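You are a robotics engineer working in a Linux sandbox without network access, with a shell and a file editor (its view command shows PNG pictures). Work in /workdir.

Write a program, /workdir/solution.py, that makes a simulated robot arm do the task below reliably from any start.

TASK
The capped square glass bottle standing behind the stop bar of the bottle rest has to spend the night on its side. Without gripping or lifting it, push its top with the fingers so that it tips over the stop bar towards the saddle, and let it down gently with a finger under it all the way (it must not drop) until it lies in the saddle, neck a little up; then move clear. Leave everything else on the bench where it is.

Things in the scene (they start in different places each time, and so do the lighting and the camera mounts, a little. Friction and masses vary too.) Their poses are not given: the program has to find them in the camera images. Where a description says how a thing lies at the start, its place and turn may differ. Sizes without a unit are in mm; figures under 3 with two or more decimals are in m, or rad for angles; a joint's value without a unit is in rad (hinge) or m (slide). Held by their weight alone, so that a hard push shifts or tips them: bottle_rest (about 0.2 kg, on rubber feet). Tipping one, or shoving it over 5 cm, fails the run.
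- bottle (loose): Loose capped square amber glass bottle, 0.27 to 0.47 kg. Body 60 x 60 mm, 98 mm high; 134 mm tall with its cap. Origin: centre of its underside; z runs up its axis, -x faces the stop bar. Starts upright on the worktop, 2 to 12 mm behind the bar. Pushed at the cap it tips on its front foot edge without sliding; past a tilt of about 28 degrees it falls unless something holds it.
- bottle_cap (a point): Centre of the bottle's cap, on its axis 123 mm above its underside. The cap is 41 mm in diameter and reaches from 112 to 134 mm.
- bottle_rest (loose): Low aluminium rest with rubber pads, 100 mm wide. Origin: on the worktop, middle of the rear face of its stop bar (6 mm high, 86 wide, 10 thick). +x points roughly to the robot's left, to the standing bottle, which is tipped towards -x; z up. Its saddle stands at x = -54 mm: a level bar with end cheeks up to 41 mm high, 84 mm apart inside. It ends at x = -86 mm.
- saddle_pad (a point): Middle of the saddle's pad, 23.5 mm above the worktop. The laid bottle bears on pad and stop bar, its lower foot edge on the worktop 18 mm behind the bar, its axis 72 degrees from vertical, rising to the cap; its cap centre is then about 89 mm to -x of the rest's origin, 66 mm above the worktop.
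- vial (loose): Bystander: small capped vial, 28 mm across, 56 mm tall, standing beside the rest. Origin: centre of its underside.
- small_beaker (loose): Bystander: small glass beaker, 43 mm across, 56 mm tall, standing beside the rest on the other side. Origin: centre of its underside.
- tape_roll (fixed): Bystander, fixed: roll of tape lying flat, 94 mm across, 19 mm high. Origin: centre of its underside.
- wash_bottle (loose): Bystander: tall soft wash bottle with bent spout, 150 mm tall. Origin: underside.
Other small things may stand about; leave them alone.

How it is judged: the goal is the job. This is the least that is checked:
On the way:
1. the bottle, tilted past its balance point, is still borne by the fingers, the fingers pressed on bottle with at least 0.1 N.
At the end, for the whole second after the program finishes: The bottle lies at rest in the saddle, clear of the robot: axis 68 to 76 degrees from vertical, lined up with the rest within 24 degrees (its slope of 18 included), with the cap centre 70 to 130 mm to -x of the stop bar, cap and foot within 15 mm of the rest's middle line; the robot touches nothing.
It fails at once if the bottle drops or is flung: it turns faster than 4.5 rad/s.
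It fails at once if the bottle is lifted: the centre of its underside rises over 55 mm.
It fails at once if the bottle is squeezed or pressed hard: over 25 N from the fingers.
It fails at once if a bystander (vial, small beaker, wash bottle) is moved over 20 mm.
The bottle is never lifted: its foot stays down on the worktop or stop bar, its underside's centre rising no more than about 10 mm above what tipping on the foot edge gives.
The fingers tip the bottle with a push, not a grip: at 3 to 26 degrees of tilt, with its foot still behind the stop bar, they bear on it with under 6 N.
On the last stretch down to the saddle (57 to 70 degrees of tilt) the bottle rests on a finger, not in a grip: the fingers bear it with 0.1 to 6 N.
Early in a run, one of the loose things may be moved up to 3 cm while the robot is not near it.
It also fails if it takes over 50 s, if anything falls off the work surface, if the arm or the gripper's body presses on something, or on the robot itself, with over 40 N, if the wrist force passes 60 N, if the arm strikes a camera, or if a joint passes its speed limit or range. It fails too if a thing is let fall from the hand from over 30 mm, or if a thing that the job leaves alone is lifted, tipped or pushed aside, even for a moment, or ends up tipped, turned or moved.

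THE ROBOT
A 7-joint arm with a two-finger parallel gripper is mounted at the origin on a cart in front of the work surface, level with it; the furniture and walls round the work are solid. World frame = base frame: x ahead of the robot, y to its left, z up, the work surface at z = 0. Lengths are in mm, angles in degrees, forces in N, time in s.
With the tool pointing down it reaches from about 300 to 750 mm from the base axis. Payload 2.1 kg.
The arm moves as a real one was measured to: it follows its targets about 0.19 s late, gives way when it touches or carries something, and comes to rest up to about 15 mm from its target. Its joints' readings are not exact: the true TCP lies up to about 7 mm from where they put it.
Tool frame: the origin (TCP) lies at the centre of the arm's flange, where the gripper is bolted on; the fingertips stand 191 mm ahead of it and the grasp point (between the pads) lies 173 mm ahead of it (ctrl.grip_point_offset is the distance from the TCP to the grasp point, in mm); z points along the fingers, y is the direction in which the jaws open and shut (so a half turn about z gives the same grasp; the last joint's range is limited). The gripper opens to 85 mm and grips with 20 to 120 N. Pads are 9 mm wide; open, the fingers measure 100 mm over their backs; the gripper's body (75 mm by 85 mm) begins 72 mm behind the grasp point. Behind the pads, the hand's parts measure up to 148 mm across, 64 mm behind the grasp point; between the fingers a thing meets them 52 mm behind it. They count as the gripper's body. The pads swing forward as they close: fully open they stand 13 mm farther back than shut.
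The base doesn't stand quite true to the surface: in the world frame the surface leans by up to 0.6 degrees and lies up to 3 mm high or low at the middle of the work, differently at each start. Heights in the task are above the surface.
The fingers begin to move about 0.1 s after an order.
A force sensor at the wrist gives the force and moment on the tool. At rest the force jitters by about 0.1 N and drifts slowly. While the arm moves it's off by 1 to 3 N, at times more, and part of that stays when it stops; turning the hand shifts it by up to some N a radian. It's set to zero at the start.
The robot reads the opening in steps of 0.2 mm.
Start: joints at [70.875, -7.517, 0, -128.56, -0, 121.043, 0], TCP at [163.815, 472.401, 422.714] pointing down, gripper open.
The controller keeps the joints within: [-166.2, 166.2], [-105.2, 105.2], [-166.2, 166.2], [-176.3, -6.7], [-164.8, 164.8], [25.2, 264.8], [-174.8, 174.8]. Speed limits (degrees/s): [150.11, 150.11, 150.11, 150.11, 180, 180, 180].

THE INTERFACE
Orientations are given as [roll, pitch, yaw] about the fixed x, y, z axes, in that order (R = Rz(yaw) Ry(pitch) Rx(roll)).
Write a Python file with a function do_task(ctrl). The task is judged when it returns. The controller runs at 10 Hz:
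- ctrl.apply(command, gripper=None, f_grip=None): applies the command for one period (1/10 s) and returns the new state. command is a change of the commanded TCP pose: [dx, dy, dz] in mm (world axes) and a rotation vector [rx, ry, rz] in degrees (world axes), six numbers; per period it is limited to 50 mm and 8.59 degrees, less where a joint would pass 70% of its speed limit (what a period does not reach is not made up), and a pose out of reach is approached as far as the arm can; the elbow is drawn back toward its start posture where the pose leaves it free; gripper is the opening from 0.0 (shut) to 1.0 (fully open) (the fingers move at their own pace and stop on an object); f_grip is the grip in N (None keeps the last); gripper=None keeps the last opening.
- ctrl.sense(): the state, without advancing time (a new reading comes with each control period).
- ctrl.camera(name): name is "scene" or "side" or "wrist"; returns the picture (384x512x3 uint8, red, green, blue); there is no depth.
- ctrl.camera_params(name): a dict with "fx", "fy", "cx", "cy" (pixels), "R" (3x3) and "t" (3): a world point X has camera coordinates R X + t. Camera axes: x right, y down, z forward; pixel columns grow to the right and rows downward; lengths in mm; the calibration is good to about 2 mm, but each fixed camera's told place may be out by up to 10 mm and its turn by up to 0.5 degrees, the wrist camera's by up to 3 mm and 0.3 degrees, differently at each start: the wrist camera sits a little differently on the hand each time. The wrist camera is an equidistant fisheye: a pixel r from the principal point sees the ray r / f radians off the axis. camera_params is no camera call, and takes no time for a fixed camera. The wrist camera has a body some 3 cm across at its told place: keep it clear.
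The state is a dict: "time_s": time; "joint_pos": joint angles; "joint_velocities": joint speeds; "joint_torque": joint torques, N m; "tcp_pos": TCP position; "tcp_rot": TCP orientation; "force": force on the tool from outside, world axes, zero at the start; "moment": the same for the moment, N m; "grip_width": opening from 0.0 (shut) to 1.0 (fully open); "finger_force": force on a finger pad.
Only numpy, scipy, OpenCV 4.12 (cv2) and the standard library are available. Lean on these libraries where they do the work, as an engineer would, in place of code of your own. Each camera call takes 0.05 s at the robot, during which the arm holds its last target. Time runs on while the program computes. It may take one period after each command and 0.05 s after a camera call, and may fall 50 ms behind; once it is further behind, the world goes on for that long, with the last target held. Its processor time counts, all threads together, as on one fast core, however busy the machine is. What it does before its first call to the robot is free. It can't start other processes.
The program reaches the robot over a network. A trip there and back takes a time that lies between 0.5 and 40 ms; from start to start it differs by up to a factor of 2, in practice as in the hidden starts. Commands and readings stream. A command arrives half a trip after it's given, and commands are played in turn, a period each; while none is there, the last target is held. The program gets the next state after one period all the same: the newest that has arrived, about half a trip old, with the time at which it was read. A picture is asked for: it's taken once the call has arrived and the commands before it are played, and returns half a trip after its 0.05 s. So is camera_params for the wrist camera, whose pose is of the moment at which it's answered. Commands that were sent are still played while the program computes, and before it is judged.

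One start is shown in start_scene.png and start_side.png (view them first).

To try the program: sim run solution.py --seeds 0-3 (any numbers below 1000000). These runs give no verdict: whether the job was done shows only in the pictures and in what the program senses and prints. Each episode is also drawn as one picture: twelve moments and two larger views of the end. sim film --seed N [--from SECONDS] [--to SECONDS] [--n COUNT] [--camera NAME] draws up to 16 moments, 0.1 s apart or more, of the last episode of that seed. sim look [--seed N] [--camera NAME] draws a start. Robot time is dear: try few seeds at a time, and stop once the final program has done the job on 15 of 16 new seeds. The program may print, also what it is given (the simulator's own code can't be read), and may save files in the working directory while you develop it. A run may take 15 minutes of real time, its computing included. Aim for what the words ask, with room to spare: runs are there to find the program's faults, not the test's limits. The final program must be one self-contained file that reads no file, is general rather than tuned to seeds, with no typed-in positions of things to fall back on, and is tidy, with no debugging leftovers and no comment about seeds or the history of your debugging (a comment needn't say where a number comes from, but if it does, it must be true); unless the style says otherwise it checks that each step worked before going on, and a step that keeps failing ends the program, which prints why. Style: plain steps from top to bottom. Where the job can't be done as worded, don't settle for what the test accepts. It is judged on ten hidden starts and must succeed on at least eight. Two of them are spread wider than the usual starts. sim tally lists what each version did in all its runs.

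View /workdir/start_scene.png

View /workdir/start_side.png

```bash
cd /workdir; ls -la; sim --help; sim run --help; sim look --help; sim film --help; nproc; python3 -V
```

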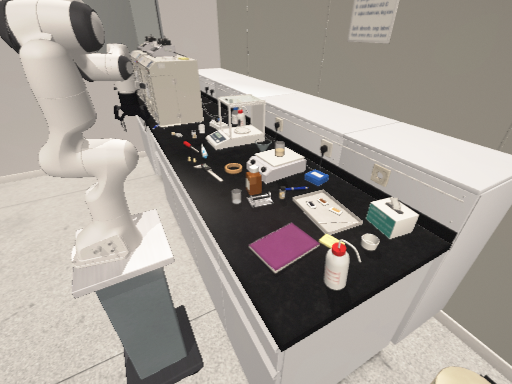

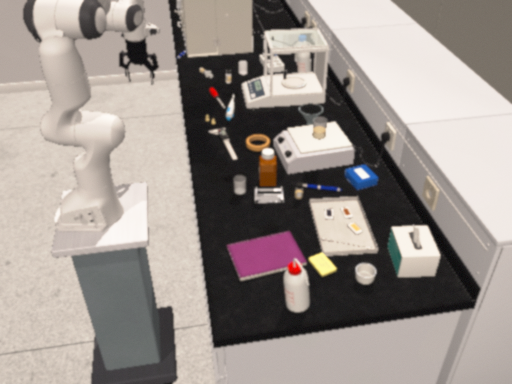

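```text
total 548
drwxr-xr-x  3 agent agent   4096 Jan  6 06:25 .
drwxr-xr-x 23 root  root    4096 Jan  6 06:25 ..
drwxr-xr-x  2 agent agent   4096 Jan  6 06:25 pics
-rw-r--r--  1 agent agent 273831 Jan  1  1970 start_scene.png
-rw-r--r--  1 agent agent 273849 Jan  1  1970 start_side.png
usage: sim [-h] {run,look,film,tally} ...

positional arguments:
  {run,look,film,tally}

options:
  -h, --help            show this help message and exit
usage: sim run [-h] [--seeds SEEDS] [--film] program

positional arguments:
  program

options:
  -h, --help     show this help message and exit
  --seeds SEEDS
  --film
usage: sim look [-h] [--seed SEED] [--camera CAMERA]

options:
  -h, --help       show this help message and exit
  --seed SEED
  --camera CAMERA
usage: sim film [-h] [--seed SEED] [--from START] [--to STOP] [--n N]
                [--camera CAMERA]

options:
  -h, --help       show this help message and exit
  --seed SEED
  --from START
  --to STOP
  --n N
  --camera CAMERA
4
Python 3.13.15
```

```bash
cd /workdir; mkdir -p dev data; cat > dev/probe.py <<'E'
import numpy as np, cv2, pickle, time
def do_task(ctrl):
    s=ctrl.sense(); print(s); print(ctrl.grip_point_offset, [a for a in dir(ctrl) if not a.startswith('_')])
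    d={}
    for n in ('scene','side','wrist'):
        p=ctrl.camera_params(n); print(n,p, -np.array(p['R']).T@np.array(p['t']))
        d[n]=(ctrl.camera(n),p)
    pickle.dump(d,open('data/start_%d.pkl'%int(time.time()*1000),'wb'))
E
sim run dev/probe.py --seeds 0-1; ls data pics; for s in 1 2 3 4 5 6 7 8; do sim look --seed $s --camera side; done; sim tally
```

```text
seed 0: ran (1.58 s)
  peaks (forces smoothed over 0.04 s; joint_speed as a share of its limit): {'wrist_N': 0.03, 'joint_speed': 0.0}
  printed:
    {'time_s': 0.0, 'joint_pos': array([ 7.08743219e+01, -7.58191505e+00, -2.79775740e-03, -1.28517590e+02,
            4.99639640e-07,  1.21052995e+02,  1.05832121e-03]), 'joint_velocities': array([-0.22471767, -0.06335305, -0.18255417, -0.01280041,  0.09869253,
            0.31183226,  0.02728789]), 'joint_torque': array([-6.27083694e-02, -2.61856731e+01, -1.50115502e-01,  2.28743031e+01,
            6.83667262e-01,  2.30351770e+00, -7.91765524e-03]), 'tcp_pos': array([163.87320593, 472.47688827, 423.63603642]), 'tcp_rot': array([-1.79999628e+02, -1.17319175e-01,  7.08704893e+01]), 'force': array([0., 0., 0.]), 'moment': array([-0.00306916, -0.00198525, -0.00461651]), 'finger_force': 0.0, 'grip_width': 1.0000936768149882}
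    172.7 ['IKError', 'apply', 'camera', 'camera_params', 'grip_point_offset', 'sense']
    scene {'fx': 254.7926057511187, 'fy': 254.7926057511187, 'cx': 256.2225110280969, 'cy': 190.59095257365294, 'R': array([[ 0.88333167, -0.46758952, -0.03294244],
           [-0.28015736, -0.47029198, -0.83686158],
           [ 0.37581514,  0.74845541, -0.54642244]]), 't': array([-470.25468275,  185.90626479,  939.91096803])} [ 114.24108876 -835.93738079  653.67492134]
    side {'fx': 524.4610880790067, 'fy': 524.4610880790067, 'cx': 257.4709007534076, 'cy': 187.48235957822135, 'R': array([[ 0.98379765, -0.17773118, -0.02353298],
           [-0.12460375, -0.58346006, -0.80252618],
           [ 0.12890337,  0.79245567, -0.59615261]]), 't': array([-498.3785008 ,   98.41461   , 1760.58429888])} [  275.6211749  -1426.34141446  1116.82889304]
    wrist {'fx': 310.482079978496, 'fy': 310.482079978496, 'cx': 249.49839015988977, 'cy': 194.85746845350198, 'R': array([[-9.44586721e-01,  3.28261570e-01, -5.18266749e-04],
           [ 3.14528304e-01,  9.05518301e-01,  2.84795633e-01],
           [ 9.39567619e-02,  2.68851164e-01, -9.58588117e-01]]), 't': array([  -6.74917044, -517.40815451,  267.98677445])} [131.18516309 398.68948998 404.24102278]
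seed 1: ran (1.53 s)
  peaks (forces smoothed over 0.04 s; joint_speed as a share of its limit): {'wrist_N': 0.03, 'joint_speed': 0.0}
  printed:
    {'time_s': 0.0, 'joint_pos': array([ 7.08749916e+01, -7.58082574e+00, -1.61094112e-03, -1.28518160e+02,
            1.87117222e-04,  1.21054992e+02, -2.79703755e-04]), 'joint_velocities': array([-0.20029478,  0.01137513,  0.24333636,  0.16538845,  0.11808216,
            0.18763215,  0.1029769 ]), 'joint_torque': array([-2.17842832e-01, -2.59416853e+01, -3.21804421e-01,  2.29618499e+01,
            6.99590826e-01,  2.32830560e+00, -7.93171316e-03]), 'tcp_pos': array([163.85863012, 472.4852527 , 423.62503122]), 'tcp_rot': array([-1.79999628e+02, -1.17657591e-01,  7.08735775e+01]), 'force': array([0., 0., 0.]), 'moment': array([ 0.00455562, -0.01042304,  0.00308376]), 'finger_force': 0.0, 'grip_width': 1.0000936768149882}
    172.7 ['IKError', 'apply', 'camera', 'camera_params', 'grip_point_offset', 'sense']
    scene {'fx': 254.7926057511187, 'fy': 254.7926057511187, 'cx': 256.2225110280969, 'cy': 190.59095257365294, 'R': array([[ 0.88373382, -0.46789   , -0.00966846],
           [-0.26590907, -0.4850245 , -0.8330928 ],
           [ 0.38510635,  0.73880321, -0.55304875]]), 't': array([-495.22293521,  190.20101696,  910.82108122])} [ 137.45844777 -812.37524666  657.39551121]
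    side {'fx': 524.4610880790067, 'fy': 524.4610880790067, 'cx': 257.4709007534076, 'cy': 187.48235957822135, 'R': array([[ 0.98634293, -0.16365866, -0.01853307],
           [-0.11638272, -0.61291672, -0.78152937],
           [ 0.11654482,  0.77301289, -0.62359311]]), 't': array([-508.7780278 ,   64.95048904, 1774.15300902])} [  302.62037928 -1414.8998406   1147.68109426]
    wrist {'fx': 310.482079978496, 'fy': 310.482079978496, 'cx': 249.49839015988977, 'cy': 194.85746845350198, 'R': array([[-9.44598859e-01,  3.28226632e-01, -5.23201030e-04],
           [ 3.14493740e-01,  9.05531127e-01,  2.84793023e-01],
           [ 9.39504296e-02,  2.68850621e-01, -9.58588890e-01]]), 't': array([  -6.74963766, -517.40850137,  267.9859422 ])} [131.16864026 398.69672709 404.23914672]
2 run
data:
start_1799216752352.pkl
start_1799216752687.pkl

pics:
picture: /workdir/pics/look_1.png
picture: /workdir/pics/look_2.png
picture: /workdir/pics/look_3.png
picture: /workdir/pics/look_4.png
picture: /workdir/pics/look_5.png
picture: /workdir/pics/look_6.png
picture: /workdir/pics/look_7.png
picture: /workdir/pics/look_8.png
version 1, dev/probe.py: 2 runs, on seeds 0-1; peak wrist force 0 N, highest fall 0 mm, largest shift of a thing to be left alone 1 mm
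The program as it stands hasn't run.
```

```bash
cd /workdir; python3 -c "
import cv2,numpy as np
I=[cv2.imread(f'pics/look_{i}.png') for i in range(1,9)]
print(I[0].shape)
I=[cv2.resize(i,(512,384)) for i in I]
cv2.imwrite('pics/m.png',np.vstack([np.hstack(I[:3]),np.hstack(I[3:6]),np.hstack(I[6:]+[I[0]*0])]))
"; python3 -c "import matplotlib, mujoco"
```

View /workdir/pics/m.png

```text
(384, 512, 3)
Traceback (most recent call last):
  File "<string>", line 1, in <module>
    import matplotlib, mujoco
ModuleNotFoundError: No module named 'matplotlib'
```

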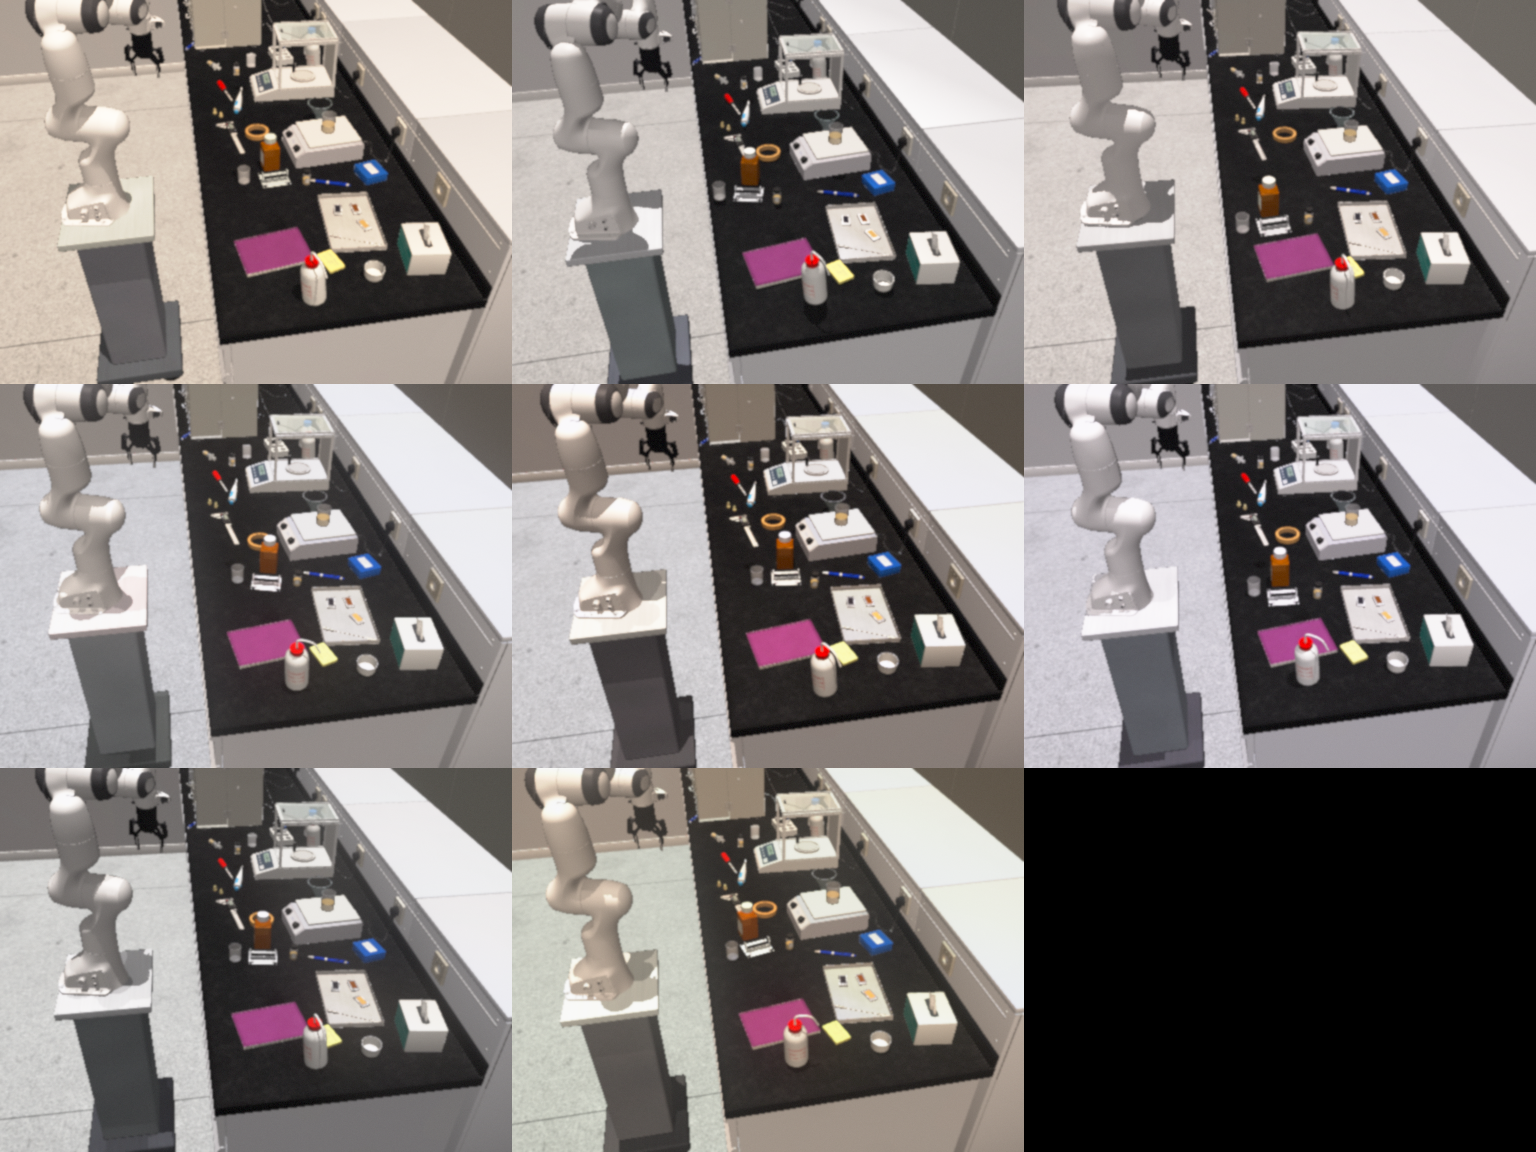

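```bash
cd /workdir; cat > dev/a.py <<'E'
import pickle,glob,cv2,numpy as np
out=[]
for f in sorted(glob.glob('data/start*')):
    d=pickle.load(open(f,'rb'))
    row=[]
    for n in('scene','side'):
        im,p=d[n]
        X=p['R']@np.array([520,50,50.])+p['t']; u=int(p['fx']*X[0]/X[2]+p['cx']); v=int(p['fy']*X[1]/X[2]+p['cy'])
        row.append(cv2.resize(im[v-60:v+60,u-60:u+60],None,fx=5,fy=5,interpolation=cv2.INTER_NEAREST))
    out.append(np.hstack(row))
cv2.imwrite('pics/m.png',np.vstack(out)[...,::-1])
for i in range(1,9):
    h=cv2.cvtColor(cv2.imread(f'pics/look_{i}.png'),cv2.COLOR_BGR2HSV)
    m=cv2.inRange(h,(5,170,50),(22,255,255))
    n,l,st,c=cv2.connectedComponentsWithStats(m)
    print(i,[(st[k].tolist(),np.median(h[l==k],0).tolist()) for k in range(1,n) if st[k,4]>15])
E
python3 dev/a.py
```

View /workdir/pics/m.png

```text
1 [([260, 141, 21, 30, 457], [15.0, 244.0, 119.0])]
2 [([228, 155, 20, 31, 486], [15.0, 229.0, 89.0])]
3 [([234, 184, 22, 33, 507], [14.0, 218.0, 86.0])]
4 [([260, 159, 19, 30, 372], [12.0, 181.0, 100.0])]
5 [([264, 154, 18, 31, 463], [13.0, 226.0, 85.0])]
6 [([246, 171, 20, 32, 496], [15.0, 238.0, 103.0])]
7 [([255, 151, 16, 10, 111], [13.0, 201.0, 163.0])]
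8 [([225, 143, 21, 29, 394], [12.0, 188.0, 108.0])]
```

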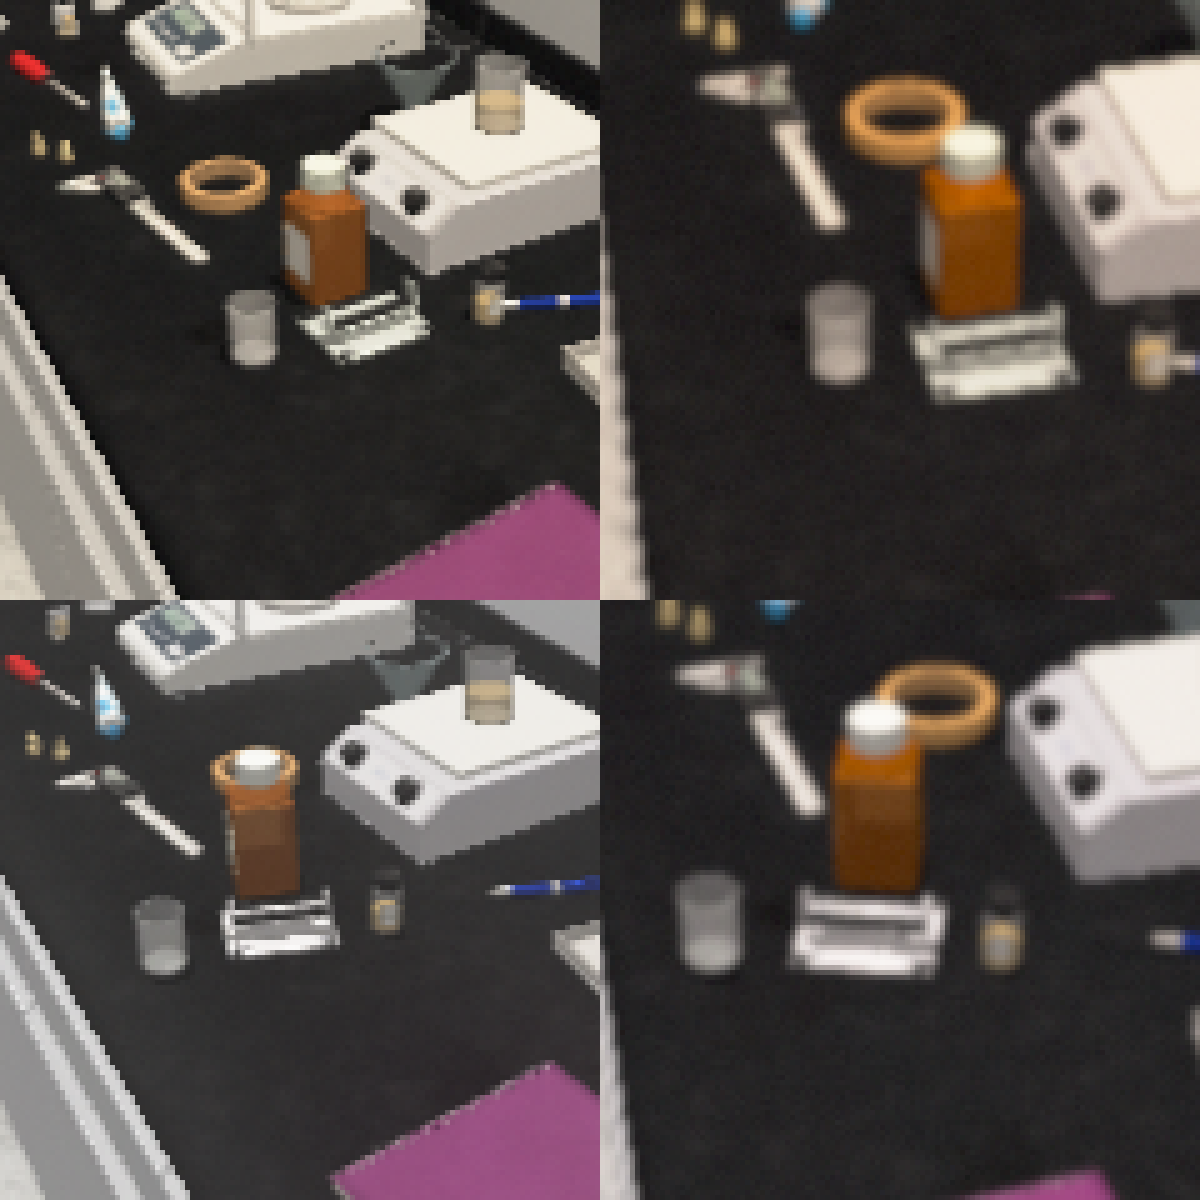

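```bash
cd /workdir; cat > dev/base.py <<'E'
import numpy as np, cv2, pickle, time
from scipy.spatial.transform import Rotation as Rot
def pin(p,X):
    c=X@p['R'].T+p['t']
    return np.stack([p['fx']*c[...,0]/c[...,2]+p['cx'],p['fy']*c[...,1]/c[...,2]+p['cy']],-1)
def coarse(views):
    gx,gy=np.meshgrid(np.arange(300,760,6.),np.arange(-350,400,6.))
    G=np.stack([gx,gy,0*gx],-1)
    sc=0
    for im,p in views:
        h=cv2.cvtColor(im,cv2.COLOR_RGB2HSV)
        amber=cv2.GaussianBlur(cv2.inRange(h,(4,100,35),(24,255,255)).astype(np.float32)/255,(0,0),2)
        white=cv2.GaussianBlur(cv2.inRange(h,(0,0,110),(180,70,255)).astype(np.float32)/255,(0,0),1.5)
        def at(m,o):
            uv=pin(p,G+o).astype(np.float32); return cv2.remap(m,uv[...,0],uv[...,1],cv2.INTER_LINEAR)
        body=np.mean([at(amber,(x,0,z)) for x in(-18,0,18) for z in(10,35,60,85)],0)
        sc=sc+body*(.6+.4*at(white,(0,0,128)))/2
    k=np.unravel_index(sc.argmax(),sc.shape)
    return G[k],sc[k]
class Arm:
    def __init__(s,c):
        s.c=c; s.s=c.sense(); s.p=s.s['tcp_pos'].copy(); s.R=Rot.from_euler('xyz',s.s['tcp_rot'],degrees=True); s.log=[]
    def step(s,p,R,g=None):
        s.s=s.c.apply(np.r_[p-s.p,(R*s.R.inv()).as_rotvec(degrees=True)],gripper=g); s.p=p.copy(); s.R=R
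        s.log.append((p.copy(),R.as_matrix(),s.s))
    def move(s,p,R,T,g=None):
        p0,R0=s.p,s.R; rv=(R*R0.inv()).as_rotvec(); n=int(T*10)
        for i in range(1,n+1):
            a=.5-.5*np.cos(np.pi*i/n); s.step(p0+a*(p-p0),Rot.from_rotvec(a*rv)*R0,g)
    def wait(s,n):
        for i in range(n): s.step(s.p,s.R)
def down(yaw=0,roll=0): return Rot.from_euler('xyz',[180+roll,0,yaw],degrees=True)
E
cat dev/base.py > dev/p2.py; cat >> dev/p2.py <<'E'
def do_task(c):
    a=Arm(c); V=[(c.camera(n),c.camera_params(n)) for n in('scene','side')]
    b,sc=coarse(V); print(b,sc); S=[]
    for off,R,T,g in [((20,-90,400),down(),3,1),((20,40,400),down(),1.5,.55),((20,-40,360),down(),1.5,.55),((0,0,350),down(),1,.55),((0,-200,340),down(0,45),3,.55)]:
        a.move(b+off,R,T,g); a.wait(7)
        print(np.round(a.s['tcp_pos']-a.p,1),np.round((Rot.from_euler('xyz',a.s['tcp_rot'],degrees=True)*a.R.inv()).as_rotvec(degrees=True),2),a.s['force'].round(1),a.s['joint_pos'].round(),a.s['grip_width'])
        S.append((c.camera('wrist'),c.camera_params('wrist'),a.s))
    pickle.dump((V,S,a.log,b),open('data/p2_%d.pkl'%int(time.time()*1000),'wb'))
E
sim run dev/p2.py --seeds 0,7,8; cat > dev/a.py <<'E'
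import pickle,glob,cv2,numpy as np
out=[]
for f in sorted(glob.glob('data/p2*')):
    V,S,L,b=pickle.load(open(f,'rb'))
    out.append(np.vstack([s[0] for s in S]))
cv2.imwrite('pics/m.png',np.hstack(out)[...,::-1])
E
python3 dev/a.py
```

View /workdir/pics/m.png

```text
seed 0: ran (15.55 s)
  peaks (forces smoothed over 0.04 s; joint_speed as a share of its limit): {'wrist_N': 0.56, 'joint_speed': 0.18}
  printed:
    [528. 166.   0.] 0.9169568
    [-3.5 -1.2  1.1] [-0.53 -0.49  1.08] [ 6.1 -6.2 -0.1] [  24.    2.  -16. -121.   -0.  123.    7.] 1.0000936768149882
    [-2.3 -3.   0.5] [-0.03 -1.3   0.92] [ 6.  -6.3  0.2] [  24.    7.   -4. -114.   -0.  123.   19.] 0.5496838407494145
    [3.4 1.3 2. ] [-0.72  0.64 -0.57] [ 6.2 -6.5  0. ] [  17.    8.   -4. -120.   -0.  126.   14.] 0.5496838407494145
    [ 6.8 -0.7 -0.6] [-0.34  0.87  0.78] [ 6.3 -6.6  0. ] [  18.    8.   -0. -121.   -0.  128.   16.] 0.5496838407494145
    [-3.   1.4  1.9] [-1.66 -0.12 -0.32] [ 6.2 -6.3  1.3] [  -6.    5.   -3. -125.   48.  113.  -35.] 0.5496838407494145
seed 7: ran (15.52 s)
  peaks (forces smoothed over 0.04 s; joint_speed as a share of its limit): {'wrist_N': 0.6, 'joint_speed': 0.17}
  printed:
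    [546. 124.   0.] 0.9173064
    [-3.  -0.6  0.5] [-0.48 -0.85  1.05] [-0.6 -3.2 -0.1] [  21.    4.  -18. -118.    1.  123.    2.] 1.0000936768149882
    [-2.8 -1.9  0.5] [ 0.56 -1.11  0.75] [-0.4 -3.1  0.2] [  20.    8.   -4. -113.    1.  123.   15.] 0.5496838407494145
    [1.  1.1 4.4] [ 0.06  0.66 -0.77] [-0.3 -3.  -0.3] [  13.    9.   -4. -118.    1.  126.    9.] 0.5496838407494145
    [ 6.6 -0.9 -0.6] [0.47 1.04 0.52] [-0.3 -3.2 -0.1] [  13.    9.   -1. -120.    1.  128.   11.] 0.5496838407494145
    [-2.9  1.9  1.9] [-1.65 -0.08 -0.32] [-0.5 -4.1 -2. ] [ -13.    9.   -0. -119.   45.  110.  -36.] 0.5496838407494145
seed 8: ran (15.63 s)
  peaks (forces smoothed over 0.04 s; joint_speed as a share of its limit): {'wrist_N': 0.53, 'joint_speed': 0.18}
  printed:
    [498. 160.   0.] 0.9212558
    [-4.1 -1.3  1.8] [-0.65  0.01  1.1 ] [-1.9  6.2 -0.1] [  24.   -3.  -16. -127.   -2.  124.    8.] 1.0000936768149882
    [-2.4 -3.8  0.9] [-0.49 -0.95  1.  ] [-2.4  6.3 -0. ] [  24.    2.   -3. -121.   -1.  124.   20.] 0.5496838407494145
    [3.  1.1 2.5] [-0.98  0.56 -0.45] [-2.3  6.6  0.1] [  17.    3.   -4. -126.   -1.  128.   14.] 0.5496838407494145
    [ 6.1 -1.3  0.3] [-0.87  0.69  0.96] [-2.1  6.5  0.2] [  18.    3.   -0. -128.   -1.  130.   17.] 0.5496838407494145
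    [-2.9  1.4  1.9] [-1.66 -0.12 -0.29] [-2.2  4.9  0.4] [  -2.    1.   -8. -130.   48.  113.  -37.] 0.5496838407494145
seed 0 drawn, picture: /workdir/pics/film_5_0.png
seed 7 drawn, picture: /workdir/pics/film_5_7.png
seed 8 drawn, picture: /workdir/pics/film_5_8.png
3 run
```

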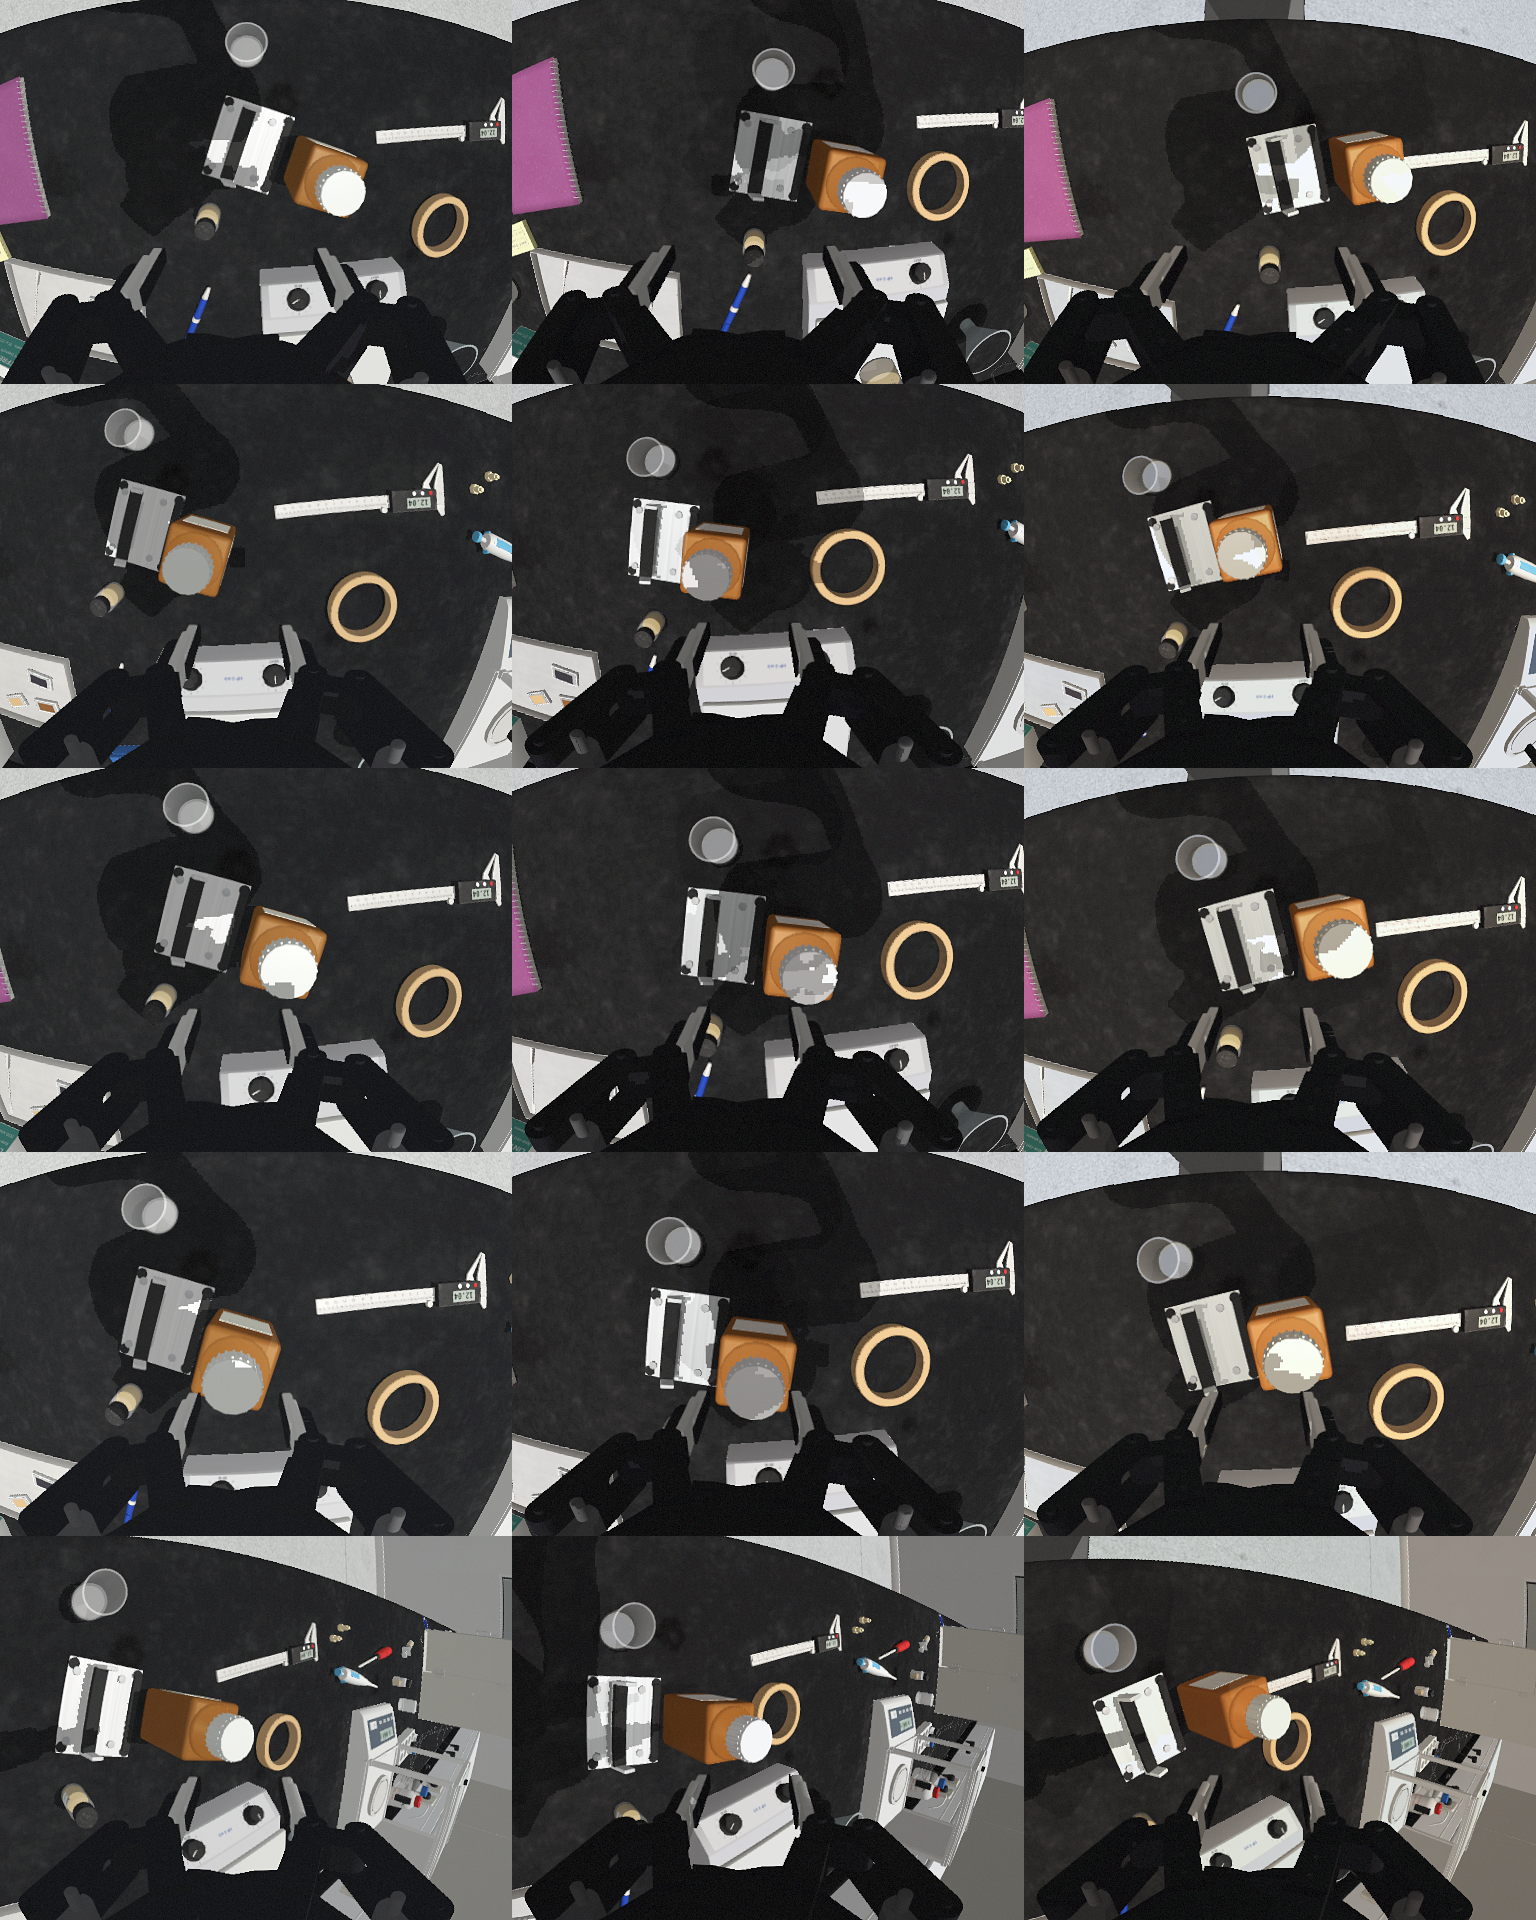

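```bash
cd /workdir; cat > dev/a.py <<'E'
import pickle,glob,cv2,numpy as np,sys
sys.path.insert(0,'dev')
from base import *
def fish(p,X):
    c=X@p['R'].T+p['t']; r=np.hypot(c[...,0],c[...,1]); k=np.arctan2(r,c[...,2])/np.maximum(r,1e-9)
    return np.stack([p['fx']*k*c[...,0]+p['cx'],p['fy']*k*c[...,1]+p['cy']],-1)
out=[]
for f in sorted(glob.glob('data/p2*')):
    V,S,L,b=pickle.load(open(f,'rb'))
    col=[]
    for k in (0,2,4):
        im,p,s=S[k]
        u,v=fish(p,b+[0,-45,50]).astype(int)
        col.append(cv2.resize(cv2.getRectSubPix(im,(210,170),(float(u),float(v))),None,fx=3,fy=3,interpolation=cv2.INTER_CUBIC))
    out.append(np.vstack(col))
cv2.imwrite('pics/m.png',np.hstack(out)[...,::-1])
np.set_printoptions(suppress=True,linewidth=200)
for i in range(58,len(L)):
    p,R,s=L[i]
    print(round(s['time_s'],2),p.round(1),(s['tcp_pos']-L[i-2][0]).round(1),(Rot.from_euler('xyz',s['tcp_rot'],degrees=True)*Rot.from_matrix(L[i-2][1]).inv()).as_rotvec(degrees=True).round(1),s['force'].round(1),s['moment'].round(2))
E
python3 dev/a.py
```

View /workdir/pics/m.png

```text
6.19 [518. 200. 400.] [-2.4 -3.8  0.9] [-0.5 -0.9  1. ] [-2.4  6.3 -0. ] [ 0.05 -0.01 -0.07]
6.42 [518.  199.1 399.6] [-2.6 -3.3  0.8] [-0.5 -0.9  1. ] [-2.3  6.3 -0. ] [ 0.06  0.   -0.08]
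6.52 [518.  196.5 398.3] [-2.6 -3.2  0.9] [-0.5 -0.9  1. ] [-2.1  6.2 -0. ] [ 0.07 -0.02 -0.08]
6.62 [518.  192.4 396.2] [-2.5 -2.5  1.2] [-0.5 -0.9  1. ] [-2.2  7.   0. ] [ 0.07 -0.01 -0.07]
6.72 [518.  186.8 393.4] [-2.1 -1.1  2.2] [-0.5 -0.9  0.9] [-1.9  6.3 -0. ] [ 0.07  0.01 -0.07]
6.82 [518. 180. 390.] [-1.   0.5  3.4] [-0.5 -0.8  0.6] [-2.7  6.4  0.1] [ 0.07 -0.   -0.07]
6.92 [518.  172.4 386.2] [0.3 2.  4.5] [-0.6 -0.6  0.1] [-2.4  7.2  0.8] [ 0.08 -0.03 -0.08]
7.02 [518.  164.2 382.1] [1.  3.2 5.1] [-0.7 -0.3 -0.2] [-1.8  7.3  0.1] [ 0.08 -0.01 -0.08]
7.12 [518.  155.8 377.9] [1.3 3.9 5.2] [-0.9  0.1 -0.3] [-2.1  8.  -0. ] [ 0.08 -0.02 -0.07]
7.22 [518.  147.6 373.8] [1.9 4.1 5.1] [-0.9  0.3 -0.4] [-4.2  7.  -0.2] [ 0.08 -0.03 -0.07]
7.32 [518. 140. 370.] [2.5 4.  4.8] [-1.   0.4 -0.4] [-0.9  6.2 -1.4] [ 0.07 -0.04 -0.08]
7.42 [518.  133.2 366.6] [2.9 3.7 4.3] [-1.   0.4 -0.5] [-3.4  6.7 -0.9] [ 0.07 -0.03 -0.08]
7.52 [518.  127.6 363.8] [3.1 3.5 3.9] [-1.   0.5 -0.5] [-1.6  6.6  1.2] [ 0.05 -0.03 -0.07]
7.62 [518.  123.5 361.7] [3.1 3.2 3.6] [-1.   0.5 -0.5] [-2.3  6.3 -0.5] [ 0.05 -0.03 -0.06]
7.72 [518.  120.9 360.4] [3.1 3.  3.3] [-1.   0.5 -0.5] [-2.8  7.2 -0.1] [ 0.05 -0.04 -0.07]
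7.82 [518. 120. 360.] [3.  2.8 3.1] [-1.   0.5 -0.4] [-2.   6.7  1. ] [ 0.05 -0.03 -0.07]
7.92 [518. 120. 360.] [2.9 2.5 2.9] [-1.   0.6 -0.4] [-2.2  5.9 -0.4] [ 0.05 -0.04 -0.09]
8.02 [518. 120. 360.] [2.9 2.  2.6] [-1.   0.6 -0.4] [-2.3  6.8  0.3] [ 0.06 -0.03 -0.07]
8.12 [518. 120. 360.] [2.9 1.6 2.4] [-1.   0.6 -0.4] [-2.5  6.5  0.3] [ 0.07 -0.04 -0.06]
8.22 [518. 120. 360.] [2.9 1.6 2.5] [-1.   0.6 -0.4] [-2.4  6.4  0.3] [ 0.07 -0.04 -0.06]
8.32 [518. 120. 360.] [3.  1.5 2.5] [-1.   0.6 -0.4] [-2.3  6.6  0.3] [ 0.06 -0.04 -0.07]
8.42 [518. 120. 360.] [3.  1.3 2.5] [-1.   0.6 -0.4] [-2.2  6.6  0.1] [ 0.07 -0.02 -0.07]
8.52 [518. 120. 360.] [3.  1.1 2.5] [-1.   0.6 -0.4] [-2.3  6.6  0.1] [ 0.06 -0.05 -0.07]
8.75 [517.5 121.  359.8] [3.1 1.1 2.5] [-1.   0.6 -0.5] [-2.3  6.6  0.1] [ 0.08 -0.05 -0.07]
8.85 [516.1 123.8 359. ] [3.  1.2 2.5] [-1.   0.6 -0.4] [-2.1  6.5 -0.1] [ 0.05 -0.04 -0.07]
8.95 [513.9 128.2 357.9] [3.3 0.9 2.6] [-1.   0.6 -0.4] [-1.5  6.2 -0. ] [ 0.05 -0.04 -0.08]
9.05 [511.1 133.8 356.5] [3.9 0.1 2.7] [-1.   0.6 -0.1] [-1.9  6.6  0.4] [ 0.03 -0.05 -0.07]
9.15 [508. 140. 355.] [ 4.7 -0.8  2.6] [-0.9  0.6  0.3] [-2.1  6.   0.5] [ 0.05 -0.05 -0.06]
9.25 [504.9 146.2 353.5] [ 5.5 -1.8  2.3] [-0.9  0.6  0.7] [-3.   7.6 -0. ] [ 0.05 -0.04 -0.08]
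9.35 [502.1 151.8 352.1] [ 6.1 -2.7  2. ] [-0.9  0.6  0.9] [-1.9  6.9  0.1] [ 0.06 -0.04 -0.08]
9.45 [499.9 156.2 351. ] [ 6.6 -3.1  1.6] [-0.9  0.6  0.9] [-3.   6.3 -1. ] [ 0.08 -0.05 -0.07]
9.55 [498.5 159.  350.2] [ 6.8 -3.1  1.2] [-0.9  0.7  1. ] [-3.5  7.   0.2] [ 0.07 -0.04 -0.07]
9.65 [498. 160. 350.] [ 6.7 -2.6  0.9] [-0.9  0.7  1. ] [-2.7  6.1  0. ] [ 0.09 -0.02 -0.06]
9.75 [498. 160. 350.] [ 6.5 -2.   0.6] [-0.9  0.7  1. ] [-1.9  6.8  0.5] [ 0.09 -0.04 -0.07]
9.85 [498. 160. 350.] [ 6.2 -1.4  0.4] [-0.9  0.7  1. ] [-2.2  6.7  0. ] [ 0.1  -0.03 -0.06]
9.95 [498. 160. 350.] [ 6.1 -1.3  0.3] [-0.9  0.7  1. ] [-2.1  6.4  0.3] [ 0.05 -0.04 -0.08]
10.05 [498. 160. 350.] [ 6.1 -1.3  0.3] [-0.9  0.7  1. ] [-2.3  6.6  0. ] [ 0.08 -0.03 -0.07]
10.15 [498. 160. 350.] [ 6.1 -1.3  0.3] [-0.9  0.7  1. ] [-2.2  6.5  0. ] [ 0.07 -0.04 -0.06]
10.25 [498. 160. 350.] [ 6.1 -1.3  0.3] [-0.9  0.7  1. ] [-2.2  6.5  0.2] [ 0.05 -0.04 -0.07]
10.35 [498. 160. 350.] [ 6.1 -1.3  0.3] [-0.9  0.7  1. ] [-2.1  6.5  0.2] [ 0.05 -0.04 -0.08]
10.58 [498.  159.5 350. ] [ 6.1 -1.3  0.3] [-0.9  0.7  1. ] [-2.3  6.4  0.1] [ 0.05 -0.03 -0.07]
10.68 [498.  157.8 349.9] [ 6.1 -1.3  0.3] [-0.9  0.7  1. ] [-2.4  6.6  0.3] [ 0.07 -0.05 -0.08]
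10.78 [498.  155.1 349.8] [ 6.2 -0.7  0.3] [-0.9  0.7  0.9] [-2.   6.4 -0.1] [ 0.07 -0.04 -0.07]
10.88 [498.  151.4 349.6] [6.1 1.1 0.2] [-1.   0.6  0.7] [-2.4  6.6 -0.3] [ 0.06 -0.04 -0.06]
10.98 [498.  146.6 349.3] [ 6.   3.5 -0.3] [-1.2  0.6  0.3] [-2.7  7.   0.1] [ 0.06 -0.04 -0.08]
11.08 [498.  140.9 349. ] [ 6.   5.5 -0.7] [-1.3  0.7  0. ] [-2.5  6.4 -0.1] [ 0.06 -0.04 -0.08]
11.18 [498.  134.3 348.7] [ 6.2  6.2 -0.9] [-1.4  0.7 -0.1] [-2.6  6.8  0.3] [ 0.03 -0.04 -0.07]
11.28 [498.  126.9 348.3] [ 6.6  6.1 -1.1] [-1.4  0.8 -0.1] [-1.6  7.4  1.1] [-0.01 -0.04 -0.07]
11.38 [498.  118.8 347.9] [ 7.   5.7 -1. ] [-1.4  0.8 -0.2] [-1.9  5.3  0. ] [-0.06 -0.05 -0.08]
11.48 [498.  110.  347.5] [ 7.2  5.4 -0.9] [-1.5  0.9 -0.2] [-1.7  5.9 -0.1] [-0.11 -0.04 -0.07]
11.58 [498.  100.7 347. ] [ 7.3  5.3 -0.9] [-1.5  1.  -0.1] [-1.5  6.9  1. ] [-0.15 -0.05 -0.07]
11.68 [498.   90.9 346.5] [ 7.3  5.3 -0.8] [-1.5  1.1 -0.1] [-2.1  6.2  0.4] [-0.19 -0.04 -0.06]
11.78 [498.   80.8 346. ] [ 7.3  5.2 -0.7] [-1.5  1.  -0.1] [-1.9  5.9  1. ] [-0.23 -0.04 -0.07]
11.88 [498.   70.5 345.5] [ 7.5  5.1 -0.8] [-1.5  0.9 -0.1] [-2.3  6.1  1.2] [-0.3  -0.04 -0.06]
11.98 [498.  60. 345.] [ 7.7  4.8 -1. ] [-1.6  0.6 -0.2] [-1.   6.7  0.8] [-0.36 -0.02 -0.06]
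12.08 [498.   49.5 344.5] [ 8.   4.6 -1.5] [-1.7  0.1 -0.3] [-0.7  6.7 -0.7] [-0.42 -0.05 -0.07]
12.18 [498.   39.2 344. ] [ 7.8  4.4 -2.2] [-1.9 -0.1 -0.4] [-2.6  6.3  0.7] [-0.48 -0.02 -0.08]
12.28 [498.   29.1 343.5] [ 7.5  4.2 -2.6] [-2.  -0.1 -0.4] [-2.1  6.   1.4] [-0.51 -0.01 -0.07]
12.38 [498.   19.3 343. ] [ 6.7  3.9 -2.8] [-2.1  0.  -0.4] [-1.5  5.   1.1] [-0.58 -0.01 -0.05]
12.48 [498.   10.  342.5] [ 5.5  3.5 -3.1] [-2.1  0.1 -0.4] [-1.3  5.8  1.6] [-0.63 -0.02 -0.05]
12.58 [498.    1.2 342.1] [ 4.   3.2 -3.5] [-2.2  0.2 -0.4] [-2.7  4.9  0.1] [-0.67 -0.   -0.06]
12.68 [498.   -6.9 341.7] [ 2.3  3.  -3.7] [-2.2  0.2 -0.3] [-2.9  5.4 -0.2] [-0.74 -0.02 -0.06]
12.78 [498.  -14.3 341.3] [ 0.9  2.9 -3.3] [-2.2  0.3 -0.3] [-2.6  5.3  0.5] [-0.77 -0.01 -0.05]
12.88 [498.  -20.9 341. ] [-0.3  2.9 -2.2] [-2.1  0.2 -0.3] [-1.2  4.3  0.2] [-0.81 -0.   -0.05]
12.98 [498.  -26.6 340.7] [-1.3  2.9 -0.8] [-2.1  0.2 -0.3] [-2.7  4.8 -0.1] [-0.83 -0.01 -0.04]
13.08 [498.  -31.4 340.4] [-2.3  3.   0.7] [-2.   0.1 -0.3] [-2.   4.7  0.4] [-0.86 -0.01 -0.04]
13.18 [498.  -35.1 340.2] [-3.2  3.   1.9] [-2.  -0.  -0.3] [-2.6  4.2 -0.1] [-0.89  0.   -0.05]
13.28 [498.  -37.8 340.1] [-3.6  2.9  2.6] [-2.  -0.1 -0.3] [-2.4  6.1  0.7] [-0.92 -0.   -0.05]
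13.38 [498.  -39.5 340. ] [-3.8  2.7  2.7] [-1.9 -0.1 -0.3] [-3.2  4.9  0.6] [-0.92 -0.   -0.04]
13.48 [498. -40. 340.] [-3.7  2.2  2.5] [-1.9 -0.1 -0.4] [-2.6  4.2  0.5] [-0.94 -0.   -0.05]
13.58 [498. -40. 340.] [-3.6  1.4  2.2] [-1.8 -0.1 -0.4] [-2.1  4.6  0.4] [-0.97  0.   -0.05]
13.68 [498. -40. 340.] [-3.4  0.5  2. ] [-1.7 -0.1 -0.4] [-2.3  4.8  0.3] [-0.96  0.01 -0.04]
13.78 [498. -40. 340.] [-3.2  0.3  1.8] [-1.7 -0.1 -0.4] [-2.3  5.   0.6] [-0.95 -0.   -0.06]
13.88 [498. -40. 340.] [-3.   0.8  1.8] [-1.7 -0.1 -0.4] [-2.2  4.8  0.4] [-0.94  0.   -0.05]
13.98 [498. -40. 340.] [-2.9  1.2  1.8] [-1.7 -0.1 -0.3] [-2.3  4.7  0.5] [-0.95 -0.02 -0.05]
14.08 [498. -40. 340.] [-2.9  1.4  1.9] [-1.7 -0.1 -0.3] [-2.4  5.1  0.2] [-0.94 -0.01 -0.06]
14.18 [498. -40. 340.] [-2.9  1.4  1.9] [-1.7 -0.1 -0.3] [-2.2  4.9  0.4] [-0.94 -0.   -0.05]
```

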